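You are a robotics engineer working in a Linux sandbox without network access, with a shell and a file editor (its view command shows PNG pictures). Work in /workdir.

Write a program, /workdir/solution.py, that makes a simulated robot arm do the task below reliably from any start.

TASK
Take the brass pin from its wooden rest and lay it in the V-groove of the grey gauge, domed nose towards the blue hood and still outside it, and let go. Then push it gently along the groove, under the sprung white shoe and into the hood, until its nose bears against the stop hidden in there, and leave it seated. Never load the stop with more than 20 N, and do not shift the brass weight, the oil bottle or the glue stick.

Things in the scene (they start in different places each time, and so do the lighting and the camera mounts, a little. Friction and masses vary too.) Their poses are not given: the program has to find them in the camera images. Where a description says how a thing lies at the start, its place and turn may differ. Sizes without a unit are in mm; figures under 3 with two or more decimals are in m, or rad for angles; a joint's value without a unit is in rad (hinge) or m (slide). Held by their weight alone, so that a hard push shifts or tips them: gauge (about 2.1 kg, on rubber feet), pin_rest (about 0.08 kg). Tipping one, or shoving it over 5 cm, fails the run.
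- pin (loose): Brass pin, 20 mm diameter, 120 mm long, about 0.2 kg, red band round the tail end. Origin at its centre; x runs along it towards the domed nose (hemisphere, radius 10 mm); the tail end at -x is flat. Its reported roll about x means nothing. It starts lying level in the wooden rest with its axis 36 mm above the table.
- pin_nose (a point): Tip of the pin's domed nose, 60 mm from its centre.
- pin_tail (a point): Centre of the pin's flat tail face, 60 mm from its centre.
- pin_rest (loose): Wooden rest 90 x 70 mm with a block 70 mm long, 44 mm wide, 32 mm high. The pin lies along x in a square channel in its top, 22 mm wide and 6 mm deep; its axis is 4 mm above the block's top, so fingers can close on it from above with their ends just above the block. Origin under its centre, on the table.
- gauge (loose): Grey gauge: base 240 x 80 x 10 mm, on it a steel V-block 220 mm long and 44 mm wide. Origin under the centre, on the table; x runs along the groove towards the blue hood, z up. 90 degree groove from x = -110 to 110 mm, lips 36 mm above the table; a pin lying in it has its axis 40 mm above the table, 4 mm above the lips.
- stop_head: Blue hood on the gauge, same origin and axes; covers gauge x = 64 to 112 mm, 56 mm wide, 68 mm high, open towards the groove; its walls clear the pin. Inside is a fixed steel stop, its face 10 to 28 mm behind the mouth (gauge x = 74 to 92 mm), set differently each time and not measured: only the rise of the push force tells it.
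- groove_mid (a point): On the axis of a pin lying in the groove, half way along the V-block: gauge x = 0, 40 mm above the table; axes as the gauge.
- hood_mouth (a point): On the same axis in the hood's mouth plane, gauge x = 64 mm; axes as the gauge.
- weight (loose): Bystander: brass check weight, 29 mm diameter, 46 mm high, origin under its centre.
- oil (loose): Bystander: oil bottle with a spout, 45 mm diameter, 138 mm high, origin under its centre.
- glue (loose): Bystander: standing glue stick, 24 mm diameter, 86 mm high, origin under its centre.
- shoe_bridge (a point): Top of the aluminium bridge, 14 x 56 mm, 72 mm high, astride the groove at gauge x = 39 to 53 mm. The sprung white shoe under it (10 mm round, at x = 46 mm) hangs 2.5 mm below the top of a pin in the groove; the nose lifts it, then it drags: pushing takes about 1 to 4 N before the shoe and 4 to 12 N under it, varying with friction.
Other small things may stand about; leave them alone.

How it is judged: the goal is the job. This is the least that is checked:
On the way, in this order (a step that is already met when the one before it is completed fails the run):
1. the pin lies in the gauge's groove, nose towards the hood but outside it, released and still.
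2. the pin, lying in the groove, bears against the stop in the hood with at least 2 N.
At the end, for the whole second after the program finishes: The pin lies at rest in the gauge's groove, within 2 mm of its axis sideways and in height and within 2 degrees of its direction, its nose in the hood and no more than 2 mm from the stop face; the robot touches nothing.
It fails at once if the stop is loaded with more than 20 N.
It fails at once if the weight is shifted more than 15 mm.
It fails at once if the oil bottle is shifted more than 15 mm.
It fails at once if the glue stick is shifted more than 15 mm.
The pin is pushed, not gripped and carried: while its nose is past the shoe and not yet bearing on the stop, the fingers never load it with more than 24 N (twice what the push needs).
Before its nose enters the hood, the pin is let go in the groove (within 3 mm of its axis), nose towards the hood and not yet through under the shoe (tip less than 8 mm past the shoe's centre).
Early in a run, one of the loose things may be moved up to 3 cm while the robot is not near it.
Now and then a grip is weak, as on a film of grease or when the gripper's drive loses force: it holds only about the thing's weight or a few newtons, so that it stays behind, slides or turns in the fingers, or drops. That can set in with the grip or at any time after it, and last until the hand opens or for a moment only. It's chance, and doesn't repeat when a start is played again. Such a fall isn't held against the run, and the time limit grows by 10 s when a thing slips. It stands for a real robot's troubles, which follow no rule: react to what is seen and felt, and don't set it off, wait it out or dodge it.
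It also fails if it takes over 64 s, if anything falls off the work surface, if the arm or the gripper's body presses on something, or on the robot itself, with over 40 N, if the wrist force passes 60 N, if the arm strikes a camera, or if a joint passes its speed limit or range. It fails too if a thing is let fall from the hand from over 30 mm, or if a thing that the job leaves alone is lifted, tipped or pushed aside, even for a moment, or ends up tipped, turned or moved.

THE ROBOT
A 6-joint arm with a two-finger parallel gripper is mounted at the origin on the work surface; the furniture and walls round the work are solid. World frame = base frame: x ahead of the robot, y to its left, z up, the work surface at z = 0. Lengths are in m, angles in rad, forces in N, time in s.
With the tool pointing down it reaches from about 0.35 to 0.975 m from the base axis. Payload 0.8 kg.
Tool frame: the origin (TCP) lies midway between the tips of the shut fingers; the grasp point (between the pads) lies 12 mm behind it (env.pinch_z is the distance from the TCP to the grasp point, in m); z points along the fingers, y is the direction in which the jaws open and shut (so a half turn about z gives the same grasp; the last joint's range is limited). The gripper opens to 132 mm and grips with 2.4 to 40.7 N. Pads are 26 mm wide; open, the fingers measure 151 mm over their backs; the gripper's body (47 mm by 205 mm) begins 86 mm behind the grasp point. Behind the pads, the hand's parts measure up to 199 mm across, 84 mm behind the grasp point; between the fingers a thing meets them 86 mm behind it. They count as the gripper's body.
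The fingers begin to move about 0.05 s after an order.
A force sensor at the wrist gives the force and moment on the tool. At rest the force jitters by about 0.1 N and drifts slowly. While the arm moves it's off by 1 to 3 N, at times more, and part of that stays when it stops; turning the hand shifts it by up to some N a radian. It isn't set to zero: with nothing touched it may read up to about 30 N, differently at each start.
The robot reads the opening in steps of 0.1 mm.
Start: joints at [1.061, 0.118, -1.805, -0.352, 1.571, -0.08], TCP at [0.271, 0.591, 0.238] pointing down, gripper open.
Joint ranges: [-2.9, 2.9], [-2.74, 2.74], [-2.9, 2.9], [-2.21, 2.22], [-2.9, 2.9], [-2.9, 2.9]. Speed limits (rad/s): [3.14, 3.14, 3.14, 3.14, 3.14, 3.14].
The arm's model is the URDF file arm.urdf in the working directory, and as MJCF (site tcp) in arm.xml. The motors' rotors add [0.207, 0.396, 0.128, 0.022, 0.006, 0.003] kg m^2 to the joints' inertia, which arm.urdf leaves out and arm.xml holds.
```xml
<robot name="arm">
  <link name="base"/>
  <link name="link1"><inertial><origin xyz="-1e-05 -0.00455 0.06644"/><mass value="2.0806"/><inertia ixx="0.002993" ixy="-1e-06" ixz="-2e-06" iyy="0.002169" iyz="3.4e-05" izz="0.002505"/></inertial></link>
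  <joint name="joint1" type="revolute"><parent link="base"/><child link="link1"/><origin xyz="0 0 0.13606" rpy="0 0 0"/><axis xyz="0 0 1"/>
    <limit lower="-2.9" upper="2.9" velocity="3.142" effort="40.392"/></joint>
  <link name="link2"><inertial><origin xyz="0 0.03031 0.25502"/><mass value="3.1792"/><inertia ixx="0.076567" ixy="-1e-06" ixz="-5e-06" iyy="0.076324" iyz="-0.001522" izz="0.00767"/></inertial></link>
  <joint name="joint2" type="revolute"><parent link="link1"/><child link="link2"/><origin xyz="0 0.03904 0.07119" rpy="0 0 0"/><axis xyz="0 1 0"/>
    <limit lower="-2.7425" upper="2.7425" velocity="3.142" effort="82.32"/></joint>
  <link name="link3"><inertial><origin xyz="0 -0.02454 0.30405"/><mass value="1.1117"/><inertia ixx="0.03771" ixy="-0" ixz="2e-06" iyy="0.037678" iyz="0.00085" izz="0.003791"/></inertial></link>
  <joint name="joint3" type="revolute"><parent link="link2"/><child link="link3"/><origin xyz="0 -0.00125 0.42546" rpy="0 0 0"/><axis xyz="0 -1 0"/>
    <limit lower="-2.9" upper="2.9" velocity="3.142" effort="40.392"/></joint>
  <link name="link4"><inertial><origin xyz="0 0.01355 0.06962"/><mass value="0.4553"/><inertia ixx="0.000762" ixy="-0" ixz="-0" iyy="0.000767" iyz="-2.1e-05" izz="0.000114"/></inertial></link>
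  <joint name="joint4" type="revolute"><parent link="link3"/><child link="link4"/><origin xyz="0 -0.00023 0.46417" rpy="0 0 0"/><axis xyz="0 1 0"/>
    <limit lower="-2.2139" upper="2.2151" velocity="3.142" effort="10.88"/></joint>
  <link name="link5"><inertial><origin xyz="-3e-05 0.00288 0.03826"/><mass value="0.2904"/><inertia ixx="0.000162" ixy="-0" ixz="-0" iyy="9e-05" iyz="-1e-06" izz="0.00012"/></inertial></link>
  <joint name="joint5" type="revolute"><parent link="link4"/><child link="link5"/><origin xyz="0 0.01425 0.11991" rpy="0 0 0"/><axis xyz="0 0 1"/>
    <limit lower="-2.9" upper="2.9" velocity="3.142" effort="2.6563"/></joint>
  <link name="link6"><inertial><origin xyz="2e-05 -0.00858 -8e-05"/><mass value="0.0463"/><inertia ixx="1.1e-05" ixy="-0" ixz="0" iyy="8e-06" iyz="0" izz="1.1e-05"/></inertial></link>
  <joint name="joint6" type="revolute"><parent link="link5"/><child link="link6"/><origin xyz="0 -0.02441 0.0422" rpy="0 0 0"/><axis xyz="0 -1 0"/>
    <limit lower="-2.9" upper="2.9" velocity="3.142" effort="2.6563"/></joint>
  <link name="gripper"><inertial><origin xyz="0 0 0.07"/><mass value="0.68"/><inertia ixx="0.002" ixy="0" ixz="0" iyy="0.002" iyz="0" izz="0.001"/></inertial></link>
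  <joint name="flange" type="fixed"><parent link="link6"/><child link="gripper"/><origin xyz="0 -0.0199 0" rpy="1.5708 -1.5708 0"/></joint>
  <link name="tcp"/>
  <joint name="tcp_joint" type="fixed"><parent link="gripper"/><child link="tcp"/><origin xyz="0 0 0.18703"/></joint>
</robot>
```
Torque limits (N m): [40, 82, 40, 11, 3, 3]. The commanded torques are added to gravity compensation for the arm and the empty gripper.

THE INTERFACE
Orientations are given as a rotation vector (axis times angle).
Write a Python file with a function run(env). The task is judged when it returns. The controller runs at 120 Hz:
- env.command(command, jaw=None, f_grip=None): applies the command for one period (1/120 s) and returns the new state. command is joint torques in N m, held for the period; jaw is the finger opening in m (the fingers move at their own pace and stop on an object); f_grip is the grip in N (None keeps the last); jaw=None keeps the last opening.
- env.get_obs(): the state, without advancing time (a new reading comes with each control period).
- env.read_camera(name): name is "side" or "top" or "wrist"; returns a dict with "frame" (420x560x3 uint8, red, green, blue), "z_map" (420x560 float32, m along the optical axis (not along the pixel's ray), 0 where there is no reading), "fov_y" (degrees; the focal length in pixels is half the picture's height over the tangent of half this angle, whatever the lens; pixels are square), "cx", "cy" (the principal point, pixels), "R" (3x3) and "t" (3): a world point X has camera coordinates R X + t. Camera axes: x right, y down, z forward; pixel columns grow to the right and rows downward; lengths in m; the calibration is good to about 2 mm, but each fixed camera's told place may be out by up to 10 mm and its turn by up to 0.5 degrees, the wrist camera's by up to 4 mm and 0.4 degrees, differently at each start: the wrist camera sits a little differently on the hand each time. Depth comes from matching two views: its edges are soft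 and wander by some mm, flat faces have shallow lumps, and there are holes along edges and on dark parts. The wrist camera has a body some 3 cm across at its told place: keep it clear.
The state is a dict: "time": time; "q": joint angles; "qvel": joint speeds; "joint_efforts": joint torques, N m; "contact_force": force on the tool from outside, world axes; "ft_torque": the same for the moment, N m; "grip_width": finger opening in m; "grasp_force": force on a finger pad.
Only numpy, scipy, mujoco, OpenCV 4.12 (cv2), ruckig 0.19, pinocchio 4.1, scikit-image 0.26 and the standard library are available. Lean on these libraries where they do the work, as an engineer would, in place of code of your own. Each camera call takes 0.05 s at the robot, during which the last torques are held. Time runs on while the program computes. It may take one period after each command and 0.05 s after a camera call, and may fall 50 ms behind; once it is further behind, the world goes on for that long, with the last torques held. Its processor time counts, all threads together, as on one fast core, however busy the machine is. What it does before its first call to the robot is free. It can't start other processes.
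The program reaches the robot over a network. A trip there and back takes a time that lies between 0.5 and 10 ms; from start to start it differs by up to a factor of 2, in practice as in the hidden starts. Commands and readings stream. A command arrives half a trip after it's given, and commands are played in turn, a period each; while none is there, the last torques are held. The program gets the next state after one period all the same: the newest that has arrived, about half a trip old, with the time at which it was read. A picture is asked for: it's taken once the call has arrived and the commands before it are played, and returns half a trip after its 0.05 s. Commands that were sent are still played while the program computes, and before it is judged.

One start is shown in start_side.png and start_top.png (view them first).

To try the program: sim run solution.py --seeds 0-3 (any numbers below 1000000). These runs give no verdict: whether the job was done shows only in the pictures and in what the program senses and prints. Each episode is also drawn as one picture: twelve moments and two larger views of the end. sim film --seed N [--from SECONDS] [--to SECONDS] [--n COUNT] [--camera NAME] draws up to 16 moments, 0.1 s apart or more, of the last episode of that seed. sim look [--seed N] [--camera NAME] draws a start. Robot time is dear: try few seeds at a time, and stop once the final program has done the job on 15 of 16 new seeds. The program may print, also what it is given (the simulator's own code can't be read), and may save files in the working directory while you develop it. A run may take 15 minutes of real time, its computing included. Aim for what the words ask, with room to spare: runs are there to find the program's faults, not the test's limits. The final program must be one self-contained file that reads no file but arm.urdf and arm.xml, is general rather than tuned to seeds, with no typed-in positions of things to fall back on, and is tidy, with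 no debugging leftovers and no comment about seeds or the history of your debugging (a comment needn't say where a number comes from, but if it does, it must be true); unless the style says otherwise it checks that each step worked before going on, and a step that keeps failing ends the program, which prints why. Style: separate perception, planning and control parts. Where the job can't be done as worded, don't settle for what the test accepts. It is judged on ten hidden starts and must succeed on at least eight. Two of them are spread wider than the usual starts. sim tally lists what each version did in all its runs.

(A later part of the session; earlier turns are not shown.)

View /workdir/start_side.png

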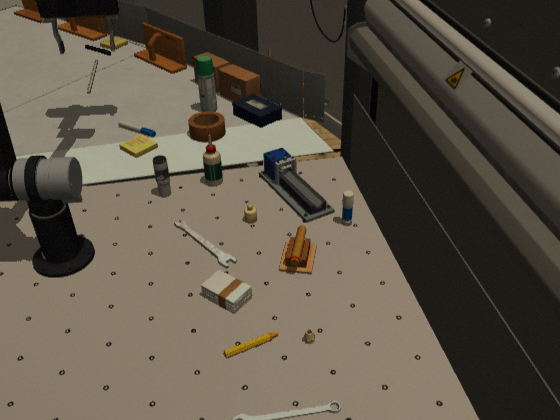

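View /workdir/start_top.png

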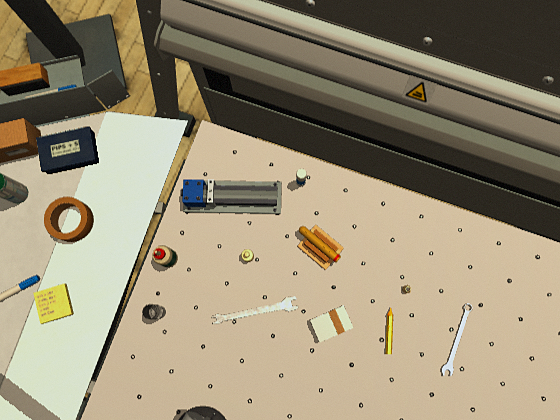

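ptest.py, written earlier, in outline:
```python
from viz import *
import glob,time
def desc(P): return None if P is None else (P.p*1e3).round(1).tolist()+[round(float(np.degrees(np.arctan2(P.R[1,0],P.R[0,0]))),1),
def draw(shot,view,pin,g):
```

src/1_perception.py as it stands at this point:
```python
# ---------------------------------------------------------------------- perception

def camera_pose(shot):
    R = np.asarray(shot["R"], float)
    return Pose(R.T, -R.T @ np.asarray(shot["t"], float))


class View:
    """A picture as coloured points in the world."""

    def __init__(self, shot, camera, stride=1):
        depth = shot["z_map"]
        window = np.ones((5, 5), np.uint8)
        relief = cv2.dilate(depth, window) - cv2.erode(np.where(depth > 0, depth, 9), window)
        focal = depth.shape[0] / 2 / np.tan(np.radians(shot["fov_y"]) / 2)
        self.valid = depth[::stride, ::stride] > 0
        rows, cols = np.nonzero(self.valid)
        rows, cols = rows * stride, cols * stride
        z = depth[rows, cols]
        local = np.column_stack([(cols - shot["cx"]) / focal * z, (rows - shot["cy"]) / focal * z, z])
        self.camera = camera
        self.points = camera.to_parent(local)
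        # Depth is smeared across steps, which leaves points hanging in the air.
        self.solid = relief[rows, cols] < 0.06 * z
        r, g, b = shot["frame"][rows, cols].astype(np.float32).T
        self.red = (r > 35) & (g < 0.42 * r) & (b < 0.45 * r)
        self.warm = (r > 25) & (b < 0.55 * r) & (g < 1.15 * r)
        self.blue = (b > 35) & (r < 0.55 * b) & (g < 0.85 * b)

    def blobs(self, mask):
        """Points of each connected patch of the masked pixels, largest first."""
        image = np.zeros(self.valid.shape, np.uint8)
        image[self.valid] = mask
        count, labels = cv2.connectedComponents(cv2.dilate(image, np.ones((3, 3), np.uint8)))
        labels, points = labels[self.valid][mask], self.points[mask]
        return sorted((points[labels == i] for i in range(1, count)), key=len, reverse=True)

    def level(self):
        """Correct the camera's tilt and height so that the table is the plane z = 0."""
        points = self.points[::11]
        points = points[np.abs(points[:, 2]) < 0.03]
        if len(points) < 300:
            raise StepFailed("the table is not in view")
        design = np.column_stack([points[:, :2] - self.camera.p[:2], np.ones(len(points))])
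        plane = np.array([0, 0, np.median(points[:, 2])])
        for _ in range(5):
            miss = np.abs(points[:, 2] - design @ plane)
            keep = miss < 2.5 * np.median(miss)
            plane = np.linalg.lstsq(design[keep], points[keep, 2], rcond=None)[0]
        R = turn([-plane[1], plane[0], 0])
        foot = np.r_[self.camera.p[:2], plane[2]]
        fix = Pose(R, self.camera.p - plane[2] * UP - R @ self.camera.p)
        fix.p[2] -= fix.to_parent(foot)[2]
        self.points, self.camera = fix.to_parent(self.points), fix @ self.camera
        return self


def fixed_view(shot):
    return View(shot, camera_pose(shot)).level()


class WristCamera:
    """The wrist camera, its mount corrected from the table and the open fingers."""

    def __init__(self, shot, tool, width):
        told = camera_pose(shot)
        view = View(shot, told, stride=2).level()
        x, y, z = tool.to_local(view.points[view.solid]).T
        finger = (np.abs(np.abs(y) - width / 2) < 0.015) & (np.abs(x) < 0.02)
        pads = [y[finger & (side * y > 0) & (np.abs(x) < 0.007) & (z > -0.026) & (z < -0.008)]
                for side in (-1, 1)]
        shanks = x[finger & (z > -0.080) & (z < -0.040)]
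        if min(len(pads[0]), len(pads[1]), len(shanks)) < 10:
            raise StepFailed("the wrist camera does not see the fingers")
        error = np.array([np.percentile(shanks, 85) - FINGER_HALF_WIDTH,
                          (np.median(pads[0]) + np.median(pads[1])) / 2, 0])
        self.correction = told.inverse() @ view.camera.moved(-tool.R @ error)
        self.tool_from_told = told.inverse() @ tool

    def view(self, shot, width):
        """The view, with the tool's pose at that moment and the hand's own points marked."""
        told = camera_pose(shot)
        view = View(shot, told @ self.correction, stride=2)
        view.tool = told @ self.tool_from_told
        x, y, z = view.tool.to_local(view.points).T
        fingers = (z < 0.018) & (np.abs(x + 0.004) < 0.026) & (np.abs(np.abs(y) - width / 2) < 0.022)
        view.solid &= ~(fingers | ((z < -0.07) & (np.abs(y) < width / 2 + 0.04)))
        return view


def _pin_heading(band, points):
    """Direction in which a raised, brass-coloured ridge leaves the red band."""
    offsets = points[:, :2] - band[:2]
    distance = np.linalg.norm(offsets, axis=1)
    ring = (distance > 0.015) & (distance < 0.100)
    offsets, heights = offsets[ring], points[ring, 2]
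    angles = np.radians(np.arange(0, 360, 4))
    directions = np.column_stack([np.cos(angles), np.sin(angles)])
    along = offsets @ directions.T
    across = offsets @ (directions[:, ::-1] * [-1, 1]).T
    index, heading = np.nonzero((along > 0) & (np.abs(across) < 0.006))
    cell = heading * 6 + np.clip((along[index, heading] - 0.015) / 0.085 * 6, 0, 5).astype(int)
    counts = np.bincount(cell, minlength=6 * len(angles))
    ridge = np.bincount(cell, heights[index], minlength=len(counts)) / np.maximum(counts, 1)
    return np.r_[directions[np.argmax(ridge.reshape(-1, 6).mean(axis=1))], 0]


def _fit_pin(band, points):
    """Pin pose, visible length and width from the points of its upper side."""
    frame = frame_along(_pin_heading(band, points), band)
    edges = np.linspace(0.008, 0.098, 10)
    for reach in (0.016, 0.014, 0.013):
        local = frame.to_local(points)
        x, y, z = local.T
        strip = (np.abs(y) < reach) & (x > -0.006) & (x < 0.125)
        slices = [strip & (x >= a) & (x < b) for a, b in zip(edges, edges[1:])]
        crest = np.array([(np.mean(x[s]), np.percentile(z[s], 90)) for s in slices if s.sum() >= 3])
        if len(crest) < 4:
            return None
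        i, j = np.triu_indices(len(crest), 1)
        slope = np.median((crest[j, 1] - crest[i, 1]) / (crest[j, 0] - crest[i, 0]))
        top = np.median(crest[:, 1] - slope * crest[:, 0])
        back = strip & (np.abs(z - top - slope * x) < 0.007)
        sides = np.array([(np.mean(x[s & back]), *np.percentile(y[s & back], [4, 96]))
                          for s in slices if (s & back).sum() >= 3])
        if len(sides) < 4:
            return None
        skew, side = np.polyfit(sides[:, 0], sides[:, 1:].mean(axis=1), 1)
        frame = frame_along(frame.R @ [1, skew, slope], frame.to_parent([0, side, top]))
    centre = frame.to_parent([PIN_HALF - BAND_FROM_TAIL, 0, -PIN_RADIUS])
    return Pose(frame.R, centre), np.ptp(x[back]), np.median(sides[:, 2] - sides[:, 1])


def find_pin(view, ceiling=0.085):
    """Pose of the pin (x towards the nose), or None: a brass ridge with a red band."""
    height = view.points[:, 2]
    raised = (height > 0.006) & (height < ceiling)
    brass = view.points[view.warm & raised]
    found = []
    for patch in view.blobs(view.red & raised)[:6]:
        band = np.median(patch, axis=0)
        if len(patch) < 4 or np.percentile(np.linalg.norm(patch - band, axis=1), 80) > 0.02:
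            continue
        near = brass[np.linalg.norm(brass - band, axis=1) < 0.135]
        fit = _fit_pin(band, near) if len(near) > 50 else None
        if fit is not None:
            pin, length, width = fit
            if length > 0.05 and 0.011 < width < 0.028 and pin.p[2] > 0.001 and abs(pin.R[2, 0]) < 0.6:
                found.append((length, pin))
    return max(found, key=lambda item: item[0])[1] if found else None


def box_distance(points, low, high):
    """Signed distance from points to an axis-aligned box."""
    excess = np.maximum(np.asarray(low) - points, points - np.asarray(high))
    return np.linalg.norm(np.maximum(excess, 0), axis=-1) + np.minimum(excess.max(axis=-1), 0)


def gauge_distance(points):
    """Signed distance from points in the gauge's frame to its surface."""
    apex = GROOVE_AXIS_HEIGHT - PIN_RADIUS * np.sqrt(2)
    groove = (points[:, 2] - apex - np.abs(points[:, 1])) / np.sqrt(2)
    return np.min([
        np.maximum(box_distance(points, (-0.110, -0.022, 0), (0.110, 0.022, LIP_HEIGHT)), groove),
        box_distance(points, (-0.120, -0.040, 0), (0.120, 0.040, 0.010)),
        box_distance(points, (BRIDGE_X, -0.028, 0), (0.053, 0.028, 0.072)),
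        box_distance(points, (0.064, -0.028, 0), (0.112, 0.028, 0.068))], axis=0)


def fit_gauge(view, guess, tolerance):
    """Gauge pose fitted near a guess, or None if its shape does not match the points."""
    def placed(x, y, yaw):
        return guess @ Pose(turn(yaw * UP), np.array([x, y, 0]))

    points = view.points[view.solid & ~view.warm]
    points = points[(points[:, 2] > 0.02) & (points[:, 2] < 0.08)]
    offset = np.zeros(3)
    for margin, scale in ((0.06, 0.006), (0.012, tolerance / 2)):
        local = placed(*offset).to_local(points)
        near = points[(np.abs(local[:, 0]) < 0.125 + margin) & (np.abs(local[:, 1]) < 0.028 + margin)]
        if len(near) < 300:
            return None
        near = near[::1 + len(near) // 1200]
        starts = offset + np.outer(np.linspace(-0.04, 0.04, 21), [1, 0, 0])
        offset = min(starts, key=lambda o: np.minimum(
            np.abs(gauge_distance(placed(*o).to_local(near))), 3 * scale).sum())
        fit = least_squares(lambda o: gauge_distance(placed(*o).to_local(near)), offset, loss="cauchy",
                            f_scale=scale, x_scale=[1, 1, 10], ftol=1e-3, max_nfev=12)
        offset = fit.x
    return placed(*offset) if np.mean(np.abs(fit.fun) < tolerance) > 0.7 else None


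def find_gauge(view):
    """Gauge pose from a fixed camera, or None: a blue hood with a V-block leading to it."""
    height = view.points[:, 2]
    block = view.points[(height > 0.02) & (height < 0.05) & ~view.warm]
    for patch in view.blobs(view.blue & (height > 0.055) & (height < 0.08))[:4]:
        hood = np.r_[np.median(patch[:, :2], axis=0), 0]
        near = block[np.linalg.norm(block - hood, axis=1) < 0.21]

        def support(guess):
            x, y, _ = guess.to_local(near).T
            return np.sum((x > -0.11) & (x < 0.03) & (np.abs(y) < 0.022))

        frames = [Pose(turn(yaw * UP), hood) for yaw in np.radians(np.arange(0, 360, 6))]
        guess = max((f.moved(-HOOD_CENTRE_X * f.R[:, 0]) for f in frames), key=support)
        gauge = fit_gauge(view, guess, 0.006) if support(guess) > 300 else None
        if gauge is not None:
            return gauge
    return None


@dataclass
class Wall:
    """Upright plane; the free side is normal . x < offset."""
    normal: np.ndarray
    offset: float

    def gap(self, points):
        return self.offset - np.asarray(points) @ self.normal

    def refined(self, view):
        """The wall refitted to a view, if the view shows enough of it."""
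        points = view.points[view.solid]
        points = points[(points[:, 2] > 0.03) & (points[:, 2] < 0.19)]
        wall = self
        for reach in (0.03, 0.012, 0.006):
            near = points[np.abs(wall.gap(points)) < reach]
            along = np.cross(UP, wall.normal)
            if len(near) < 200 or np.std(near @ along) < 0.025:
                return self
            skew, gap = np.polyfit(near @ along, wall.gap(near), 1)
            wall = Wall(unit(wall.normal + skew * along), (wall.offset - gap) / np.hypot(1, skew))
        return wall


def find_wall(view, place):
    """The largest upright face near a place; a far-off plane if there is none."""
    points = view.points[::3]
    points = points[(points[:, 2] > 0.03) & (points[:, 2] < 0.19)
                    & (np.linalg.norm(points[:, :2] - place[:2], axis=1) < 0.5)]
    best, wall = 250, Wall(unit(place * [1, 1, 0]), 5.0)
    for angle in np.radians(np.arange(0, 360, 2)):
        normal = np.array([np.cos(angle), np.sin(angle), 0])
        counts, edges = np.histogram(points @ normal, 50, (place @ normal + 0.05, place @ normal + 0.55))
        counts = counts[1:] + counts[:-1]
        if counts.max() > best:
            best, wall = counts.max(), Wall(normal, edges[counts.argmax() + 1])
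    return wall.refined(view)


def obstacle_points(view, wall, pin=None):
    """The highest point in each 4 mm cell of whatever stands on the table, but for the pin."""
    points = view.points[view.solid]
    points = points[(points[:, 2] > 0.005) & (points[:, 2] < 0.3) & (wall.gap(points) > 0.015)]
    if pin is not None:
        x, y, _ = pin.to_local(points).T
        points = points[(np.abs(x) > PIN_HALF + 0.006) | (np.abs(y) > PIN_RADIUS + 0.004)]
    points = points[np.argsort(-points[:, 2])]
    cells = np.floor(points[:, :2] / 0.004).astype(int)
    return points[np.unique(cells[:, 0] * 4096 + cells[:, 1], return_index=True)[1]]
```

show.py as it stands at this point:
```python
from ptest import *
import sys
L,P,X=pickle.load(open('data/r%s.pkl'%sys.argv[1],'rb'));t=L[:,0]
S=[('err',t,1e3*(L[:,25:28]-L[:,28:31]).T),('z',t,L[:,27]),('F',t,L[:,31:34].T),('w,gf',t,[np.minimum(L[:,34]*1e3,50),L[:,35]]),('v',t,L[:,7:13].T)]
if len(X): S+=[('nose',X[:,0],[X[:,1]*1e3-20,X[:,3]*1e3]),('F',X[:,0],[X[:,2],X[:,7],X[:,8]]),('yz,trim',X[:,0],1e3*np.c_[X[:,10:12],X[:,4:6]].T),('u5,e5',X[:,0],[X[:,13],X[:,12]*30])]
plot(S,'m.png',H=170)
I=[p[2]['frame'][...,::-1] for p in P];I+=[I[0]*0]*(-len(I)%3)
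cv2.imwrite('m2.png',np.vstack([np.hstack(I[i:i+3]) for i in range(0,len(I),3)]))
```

```bash
cd /workdir; python - <<'E'
s=open('src/1_perception.py').read()
s=s.replace('''    def blobs(self, mask):
        """Points of each connected patch of the masked pixels, largest first."""
        image = np.zeros(self.valid.shape, np.uint8)
        image[self.valid] = mask
        count, labels = cv2.connectedComponents(cv2.dilate(image, np.ones((3, 3), np.uint8)))
''','''    def grown(self, mask, pixels):
        """The mask as a picture, widened all round."""
        image = np.zeros(self.valid.shape, np.uint8)
        image[self.valid] = mask
        return cv2.dilate(image, np.ones((2 * pixels + 1,) * 2, np.uint8))

    def without(self, mask):
        """The solid points that are neither masked nor in the smear round the masked ones."""
        return self.solid & (self.grown(mask, 3)[self.valid] == 0)

    def blobs(self, mask):
        """Points of each connected patch of the masked pixels, largest first."""
        count, labels = cv2.connectedComponents(self.grown(mask, 1))
''')
i=s.index("        fingers = (z < 0.018)");j=s.index("        return view\n",i)
s=s[:i]+'''        fingers = (z < 0.005) & (np.abs(x) < 0.018) & (np.abs(np.abs(y) - width / 2 - 0.006) < 0.012)
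        body = (z < -0.07) & (np.abs(x) < 0.035) & (np.abs(y) < 0.104)
        view.solid = view.without(fingers | body)
'''+s[j:]
s=s.replace("moment and the hand's own points marked.","moment; the hand does not count as solid.")
i=s.index("def fit_gauge");j=s.index("def find_gauge")
s=s[:i]+'''def fit_gauge(view, guess, tolerance):
    """Gauge pose within some cm of a guess, or None if its shape does not match the points."""
    def placed(x, y, yaw):
        return guess @ Pose(turn(yaw * UP), np.array([x, y, 0]))

    def misfit(offset):
        return gauge_distance(placed(*offset).to_local(near))

    points = view.points[view.solid & ~view.warm]
    points = points[(points[:, 2] > 0.02) & (points[:, 2] < 0.08)]
    local = guess.to_local(points)
    block = local[(np.abs(local[:, 0]) < 0.13) & (local[:, 2] > 0.026) & (local[:, 2] < 0.040)]

    # Across the groove: the 44 mm wide lane that holds most of the V-block's top.
    best, offset = 0, np.zeros(3)
    for yaw in np.radians(np.arange(-20, 21)):
        across = block[:, 1] * np.cos(yaw) - block[:, 0] * np.sin(yaw)
        counts, edges = np.histogram(across, 75, (-0.075, 0.075))
        lanes = np.convolve(counts, np.ones(22), "valid")
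        if lanes.max() > best:
            best, offset = lanes.max(), np.array([0, edges[lanes.argmax() + 11] / np.cos(yaw), yaw])
    if best < 300:
        return None

    # Along it: a scan, as the bridge and the hood look alike. Then all together.
    local = placed(*offset).to_local(points)
    near = points[(np.abs(local[:, 0]) < 0.17) & (np.abs(local[:, 1]) < 0.038)]
    near = near[::1 + len(near) // 1500]
    starts = offset + np.outer(np.linspace(-0.05, 0.05, 26), [np.cos(offset[2]), np.sin(offset[2]), 0])
    offset = min(starts, key=lambda o: np.minimum(np.abs(misfit(o)), 0.012).sum())
    fit = least_squares(misfit, offset, loss="cauchy", f_scale=tolerance / 2, x_scale=[1, 1, 10],
                        ftol=1e-4, max_nfev=15)
    return placed(*fit.x) if np.mean(np.abs(fit.fun) < tolerance) > 0.8 else None


'''+s[j:]
i=s.index("    points = view.points[view.solid]\n    points = points[(points[:, 2] > 0.005)");j=s.index("    points = points[np.argsort")
s=s[:i]+'''    keep = view.solid
    if pin is not None:
        x, y, z = pin.to_local(view.points).T
        keep = view.without((np.abs(x) < PIN_HALF + 0.005) & (np.abs(y) < PIN_RADIUS + 0.002)
                            & (np.abs(z - 0.007) < 0.007))
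    points = view.points[keep]
    points = points[(points[:, 2] > 0.005) & (points[:, 2] < 0.3) & (wall.gap(points) > 0.015)]
'''+s[j:]
open('src/1_perception.py','w').write(s)
E
cat > replay.py <<'E'
from ptest import *
import sys
exec(open('src/2_planning.py').read())
K=Kinematics();ims=[]
for tag in sys.argv[1:]:
    L,P,X=pickle.load(open('data/r%s.pkl'%tag,'rb'));v=fixed_view(P[0][2]);g0=find_gauge(v);w=find_wall(v,g0.p);print(tag,desc(g0))
    W=WristCamera(P[1][2],K.tool(P[1][1]['q']),P[1][1]['grip_width'])
    for n,o,s in P[1:]:
        if n!='wrist':continue
        v=W.view(s,o['grip_width']);p=find_pin(v,max(.085,v.tool.p[2]+.02));w=w.refined(v);r=np.random.default_rng(0)
        G=[fit_gauge(v,g0@Pose(turn(r.uniform(-.15,.15)*UP),r.uniform(-.03,.03,3)*[1,1,0]),.003) for i in range(4)];g=G[0]
        ob=obstacle_points(v,w,p);hi=ob[ob[:,2]>(.04 if g is None else .045)]
        print(' %.1f'%o['time'],desc(p),'| g',desc(g),[None if a is None or g is None else round(1e3*float(np.linalg.norm(a.p-g.p)),1) for a in G[1:]],'| in g',desc(g.inverse()@p) if g and p else '',round(w.gap(np.array([.55,-.25,0])),4))
        im=draw(s,v,p,g);f=210/np.tan(np.radians(s['fov_y'])/2);Y=v.camera.to_local(hi)
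        for a in (Y[:,:2]/Y[:,2:]*f+[s['cx'],s['cy']]).astype(int): cv2.circle(im,tuple(a.tolist()),2,(255,0,255),-1)
        ims.append(cv2.resize(im,(400,300),interpolation=cv2.INTER_AREA))
ims+=[ims[0]*0]*(-len(ims)%5);cv2.imwrite('m.png',np.vstack([np.hstack(ims[i:i+5]) for i in range(0,len(ims),5)]))
E
OMP_NUM_THREADS=1 python ptest.py | cut -c1-110; python replay.py 32263 17421 14525
```

View /workdir/m.png

```text
data/s0.pkl [499.2, -446.7, 32.3, 41.3, 1.3] [572.7, -158.0, 0.0, 72.5, 0.0] [ 0.9367 -0.3501] 0.7283 [0.02 0.
data/s1162.pkl [539.1, -295.2, 34.0, 9.4, -2.9] [453.1, -94.3, 0.0, 101.1, 0.0] [ 0.9381 -0.3464] 0.7267 [0.02
data/s14525.pkl [480.8, -449.6, 33.4, 9.5, -0.8] [617.1, -86.6, 0.0, 82.0, 0.0] [ 0.937  -0.3492] 0.724 [0.02 
data/s15300.pkl [534.9, -299.4, 33.6, 67.1, -2.3] [607.4, -76.3, 0.0, 80.3, 0.0] [ 0.9396 -0.3423] 0.7205 [0.0
data/s17421.pkl [506.0, -401.6, 33.1, 46.3, 5.2] [430.6, -142.0, 0.0, 81.0, 0.0] [ 0.9402 -0.3405] 0.7156 [0.0
data/s20755.pkl [416.9, -270.4, 35.3, 46.1, 0.1] [592.1, -154.9, 0.0, 77.7, 0.0] [ 0.9386 -0.3451] 0.7241 [0.0
data/s2407.pkl [434.4, -293.4, 31.1, 39.6, -1.9] [625.7, -75.0, 0.0, 75.7, 0.0] [ 0.939  -0.3439] 0.7237 [0.02
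data/s25050.pkl [403.2, -282.5, 33.3, 64.2, 0.0] [601.0, -134.5, 0.0, 78.9, 0.0] [ 0.9381 -0.3462] 0.7175 [0.0
data/s29402.pkl [520.3, -273.7, 30.6, 44.6, 2.7] [516.9, -52.1, 0.0, 93.7, 0.0] [ 0.9409 -0.3388] 0.7225 [0.02
data/s32571.pkl [422.5, -373.7, 34.2, 11.7, 2.8] [488.7, -171.0, 0.0, 99.6, 0.0] [ 0.9392 -0.3434] 0.7246 [0.0
data/s32855.pkl [446.5, -387.0, 33.7, 60.7, 1.3] [538.1, -91.6, 0.0, 87.9, 0.0] [ 0.9405 -0.3399] 0.7183 [0.02
data/s40238.pkl [558.3, -240.2, 34.4, 44.0, 2.0] [487.2, -16.1, 0.0, 101.6, 0.0] [ 0.941  -0.3383] 0.7202 [0.0
data/s48737.pkl [503.3, -447.7, 33.4, 43.0, -0.8] [624.5, -110.3, 0.0, 72.5, 0.0] [ 0.9402 -0.3407] 0.7182 [0.
data/s72963.pkl [409.0, -343.7, 31.8, 59.1, -1.5] [565.8, -161.2, 0.0, 76.8, 0.0] [ 0.9366 -0.3503] 0.7189 [0.
data/s9455.pkl [504.6, -291.5, 33.0, 53.7, 3.0] [534.3, -39.0, 0.0, 104.9, 0.0] [ 0.9391 -0.3437] 0.7166 [0.02
Pose(R=array([[ 1.    , -0.0017,  0.0065],
       [ 0.0017,  1.    , -0.0018],
       [-0.0065,  0.0018,  1.    ]]), p=array([-0.0022, -0.0019,  0.0009]))
[495.9, -443.9, 35.8, 45.1, 0.2] None Wall(normal=array([ 0.9403, -0.3403,  0.    ]), offset=np.float64(0.7212
[496.0, -444.2, 35.9, 45.1, 0.1] None Wall(normal=array([ 0.9407, -0.3393,  0.    ]), offset=np.float64(0.7210
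None [566.7, -172.4, 0.0, 73.3, 0.0] Wall(normal=array([ 0.9405, -0.3398,  0.    ]), offset=np.float64(0.72192
None [566.4, -172.9, 0.0, 73.4, 0.0] Wall(normal=array([ 0.9401, -0.3409,  0.    ]), offset=np.float64(0.72175
None [566.4, -172.8, 0.0, 73.4, 0.0] Wall(normal=array([ 0.9403, -0.3403,  0.    ]), offset=np.float64(0.72184
None [566.4, -172.8, 0.0, 73.4, 0.0] Wall(normal=array([ 0.9403, -0.3403,  0.    ]), offset=np.float64(0.72184
32263 [571.9, -158.0, 0.0, 71.9, 0.0]
 5.1 [495.7, -444.0, 35.8, 44.8, 0.1] | g None [None, None, None] | in g  0.1191
 6.2 [494.5, -442.4, 37.8, 50.1, 3.8] | g None [None, None, None] | in g  0.1189
 11.3 [495.6, -443.3, 49.2, 44.9, -0.1] | g None [None, None, None] | in g  0.1186
 14.7 [556.5, -183.2, 109.2, 71.9, -0.2] | g [565.9, -172.8, 0.0, 73.6, 0.0] [0.3, 0.3, 0.1] | in g [-12.7, 6.0, 109.2, -1.6, -0.2] 0.1195
 19.6 [557.5, -202.5, 40.2, 73.6, -0.0] | g [563.4, -184.2, 0.0, 73.0, 0.0] [0.3, 11.8, 0.0] | in g [-19.2, 0.2, 40.2, 0.6, -0.0] 0.1194
 30.9 [576.1, -146.5, 40.0, 68.9, -0.5] | g [566.4, -173.3, 0.0, 73.3, 0.0] [1.5, 1.5, 0.0] | in g [28.5, -1.6, 40.0, -4.4, -0.5] 0.1194
 32.8 [574.8, -145.8, 41.1, 72.0, 2.2] | g [565.9, -172.7, 0.0, 73.7, 0.0] [0.1, 0.1, 0.0] | in g [28.3, -1.0, 41.1, -1.7, 2.2] 0.1194
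 34.4 [574.7, -145.8, 41.7, 73.7, 3.2] | g [566.0, -173.0, 0.0, 73.6, 0.0] [0.0, 0.0, 0.0] | in g [28.5, -0.7, 41.7, 0.1, 3.2] 0.1194
 35.5 [575.2, -146.4, 40.4, 71.4, 0.8] | g [566.5, -172.5, 0.0, 73.2, 0.0] [0.0, 0.2, 0.5] | in g [27.5, -0.8, 40.4, -1.8, 0.8] 0.1195
 43.6 [573.9, -145.6, 40.0, 74.6, -0.3] | g [566.6, -171.9, 0.0, 73.5, 0.0] [0.6, 0.2, 1.7] | in g [27.3, 0.5, 40.0, 1.1, -0.3] 0.1194
17421 [431.5, -144.0, 0.0, 81.8, 0.0]
 5.2 [515.3, -400.8, 35.8, 42.1, 0.2] | g None [None, None, None] | in g  0.1183
 6.2 [517.5, -409.6, 30.8, 25.4, -10.3] | g [424.4, -148.6, 0.0, 80.7, 0.0] [None, 0.0, 0.0] | in g [-242.5, -134.0, 30.8, -55.3, -10.3] 0.1188
 11.0 [513.2, -400.8, 48.4, 42.3, -0.7] | g None [None, None, None] | in g  0.1188
 13.6 [429.5, -165.6, 107.9, 81.7, -0.4] | g [425.4, -148.4, 0.0, 80.9, 0.0] [0.0, 0.1, 0.0] | in g [-16.4, -6.8, 107.9, 0.9, -0.4] 0.1188
 15.6 [421.2, -175.7, 40.2, 80.2, -0.0] | g [426.6, -147.9, 0.0, 80.6, 0.0] [0.0, 0.0, 0.0] | in g [-28.3, 0.7, 40.2, -0.4, -0.0] 0.1188
 16.4 [421.1, -175.7, 40.2, 80.1, -0.2] | g [425.3, -147.8, 0.0, 80.9, 0.0] [0.0, 0.1, 0.0] | in g [-28.2, -0.3, 40.2, -0.8, -0.2] 0.1188
 17.5 [421.1, -175.6, 40.3, 80.3, 0.0] | g [426.3, -147.9, 0.0, 80.5, 0.0] [0.0, 0.0, 0.0] | in g [-28.2, 0.5, 40.3, -0.2, 0.0] 0.1188
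 27.8 [428.7, -129.5, 40.3, 80.9, 0.1] | g [425.3, -147.3, 0.0, 80.9, 0.0] [0.0, 0.0, 0.0] | in g [18.1, -0.5, 40.3, 0.0, 0.1] 0.1188
14525 [614.9, -88.0, 0.0, 82.4, 0.0]
 5.8 [480.5, -444.0, 35.6, 5.3, 0.1] | g None [None, None, None] | in g  0.1192
 6.8 [480.5, -444.3, 35.9, 5.2, 0.1] | g None [None, None, None] | in g  0.1192
 11.6 [479.7, -443.6, 48.7, 5.3, 0.1] | g None [None, None, None] | in g  0.1192
 15.9 [579.3, -135.6, 107.8, 82.0, 0.3] | g [586.1, -72.4, 0.0, 83.2, 0.0] [12.2, 12.2, 12.2] | in g [-63.6, -0.8, 107.8, -1.2, 0.3] 0.1188
 20.5 [685.4, -106.2, 9.8, 101.0, 0.0] | g [587.4, -72.7, 0.0, 82.4, 0.0] [0.1, 0.1, 0.1] | in g [-20.3, -101.5, 9.8, 18.5, 0.0] 0.1186
 22.3 [685.5, -106.0, 9.9, 101.3, -0.5] | g [587.4, -72.9, 0.0, 82.4, 0.0] [0.0, 0.0, 0.0] | in g [-19.9, -101.7, 9.9, 18.9, -0.5] 0.1187
 23.5 [685.6, -105.8, 9.9, 100.8, 0.1] | g [587.3, -72.7, 0.0, 82.3, 0.0] [0.0, 0.0, 0.0] | in g [-19.6, -101.9, 9.9, 18.5, 0.1] 0.1185
 24.5 [685.6, -105.7, 10.0, 101.0, -0.1] | g [587.4, -72.4, 0.0, 82.4, 0.0] [0.0, 0.0, 0.0] | in g [-20.0, -101.7, 10.0, 18.6, -0.1] 0.1185
 26.3 [685.4, -105.7, 10.1, 100.4, -0.0] | g [587.5, -72.6, 0.0, 82.2, 0.0] [0.1, 0.1, 0.1] | in g [-19.4, -101.5, 10.1, 18.2, -0.0] 0.1182
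 27.1 [685.5, -106.0, 9.9, 100.9, -0.1] | g [587.5, -72.6, 0.0, 82.3, 0.0] [0.0, 0.0, 0.0] | in g [-19.9, -101.6, 9.9, 18.6, -0.1] 0.1184
 28.1 [685.5, -105.9, 10.0, 100.6, -0.1] | g [587.5, -71.9, 0.0, 82.3, 0.0] [0.0, 0.0, 0.0] | in g [-20.5, -101.6, 10.0, 18.3, -0.1] 0.1183
 29.9 [685.6, -105.9, 10.0, 100.5, 0.0] | g [587.6, -72.3, 0.0, 82.2, 0.0] [0.0, 0.0, 0.0] | in g [-20.0, -101.7, 10.0, 18.2, 0.0] 0.1183
 30.7 [685.3, -105.9, 9.9, 101.2, -0.3] | g [587.5, -72.7, 0.0, 82.2, 0.0] [0.0, 0.0, 0.0] | in g [-19.7, -101.4, 9.9, 18.9, -0.3] 0.1183
 31.7 [685.5, -105.8, 9.9, 100.4, -0.2] | g [587.5, -72.2, 0.0, 82.4, 0.0] [0.1, 0.0, 0.0] | in g [-20.3, -101.6, 9.9, 18.0, -0.2] 0.1184
```

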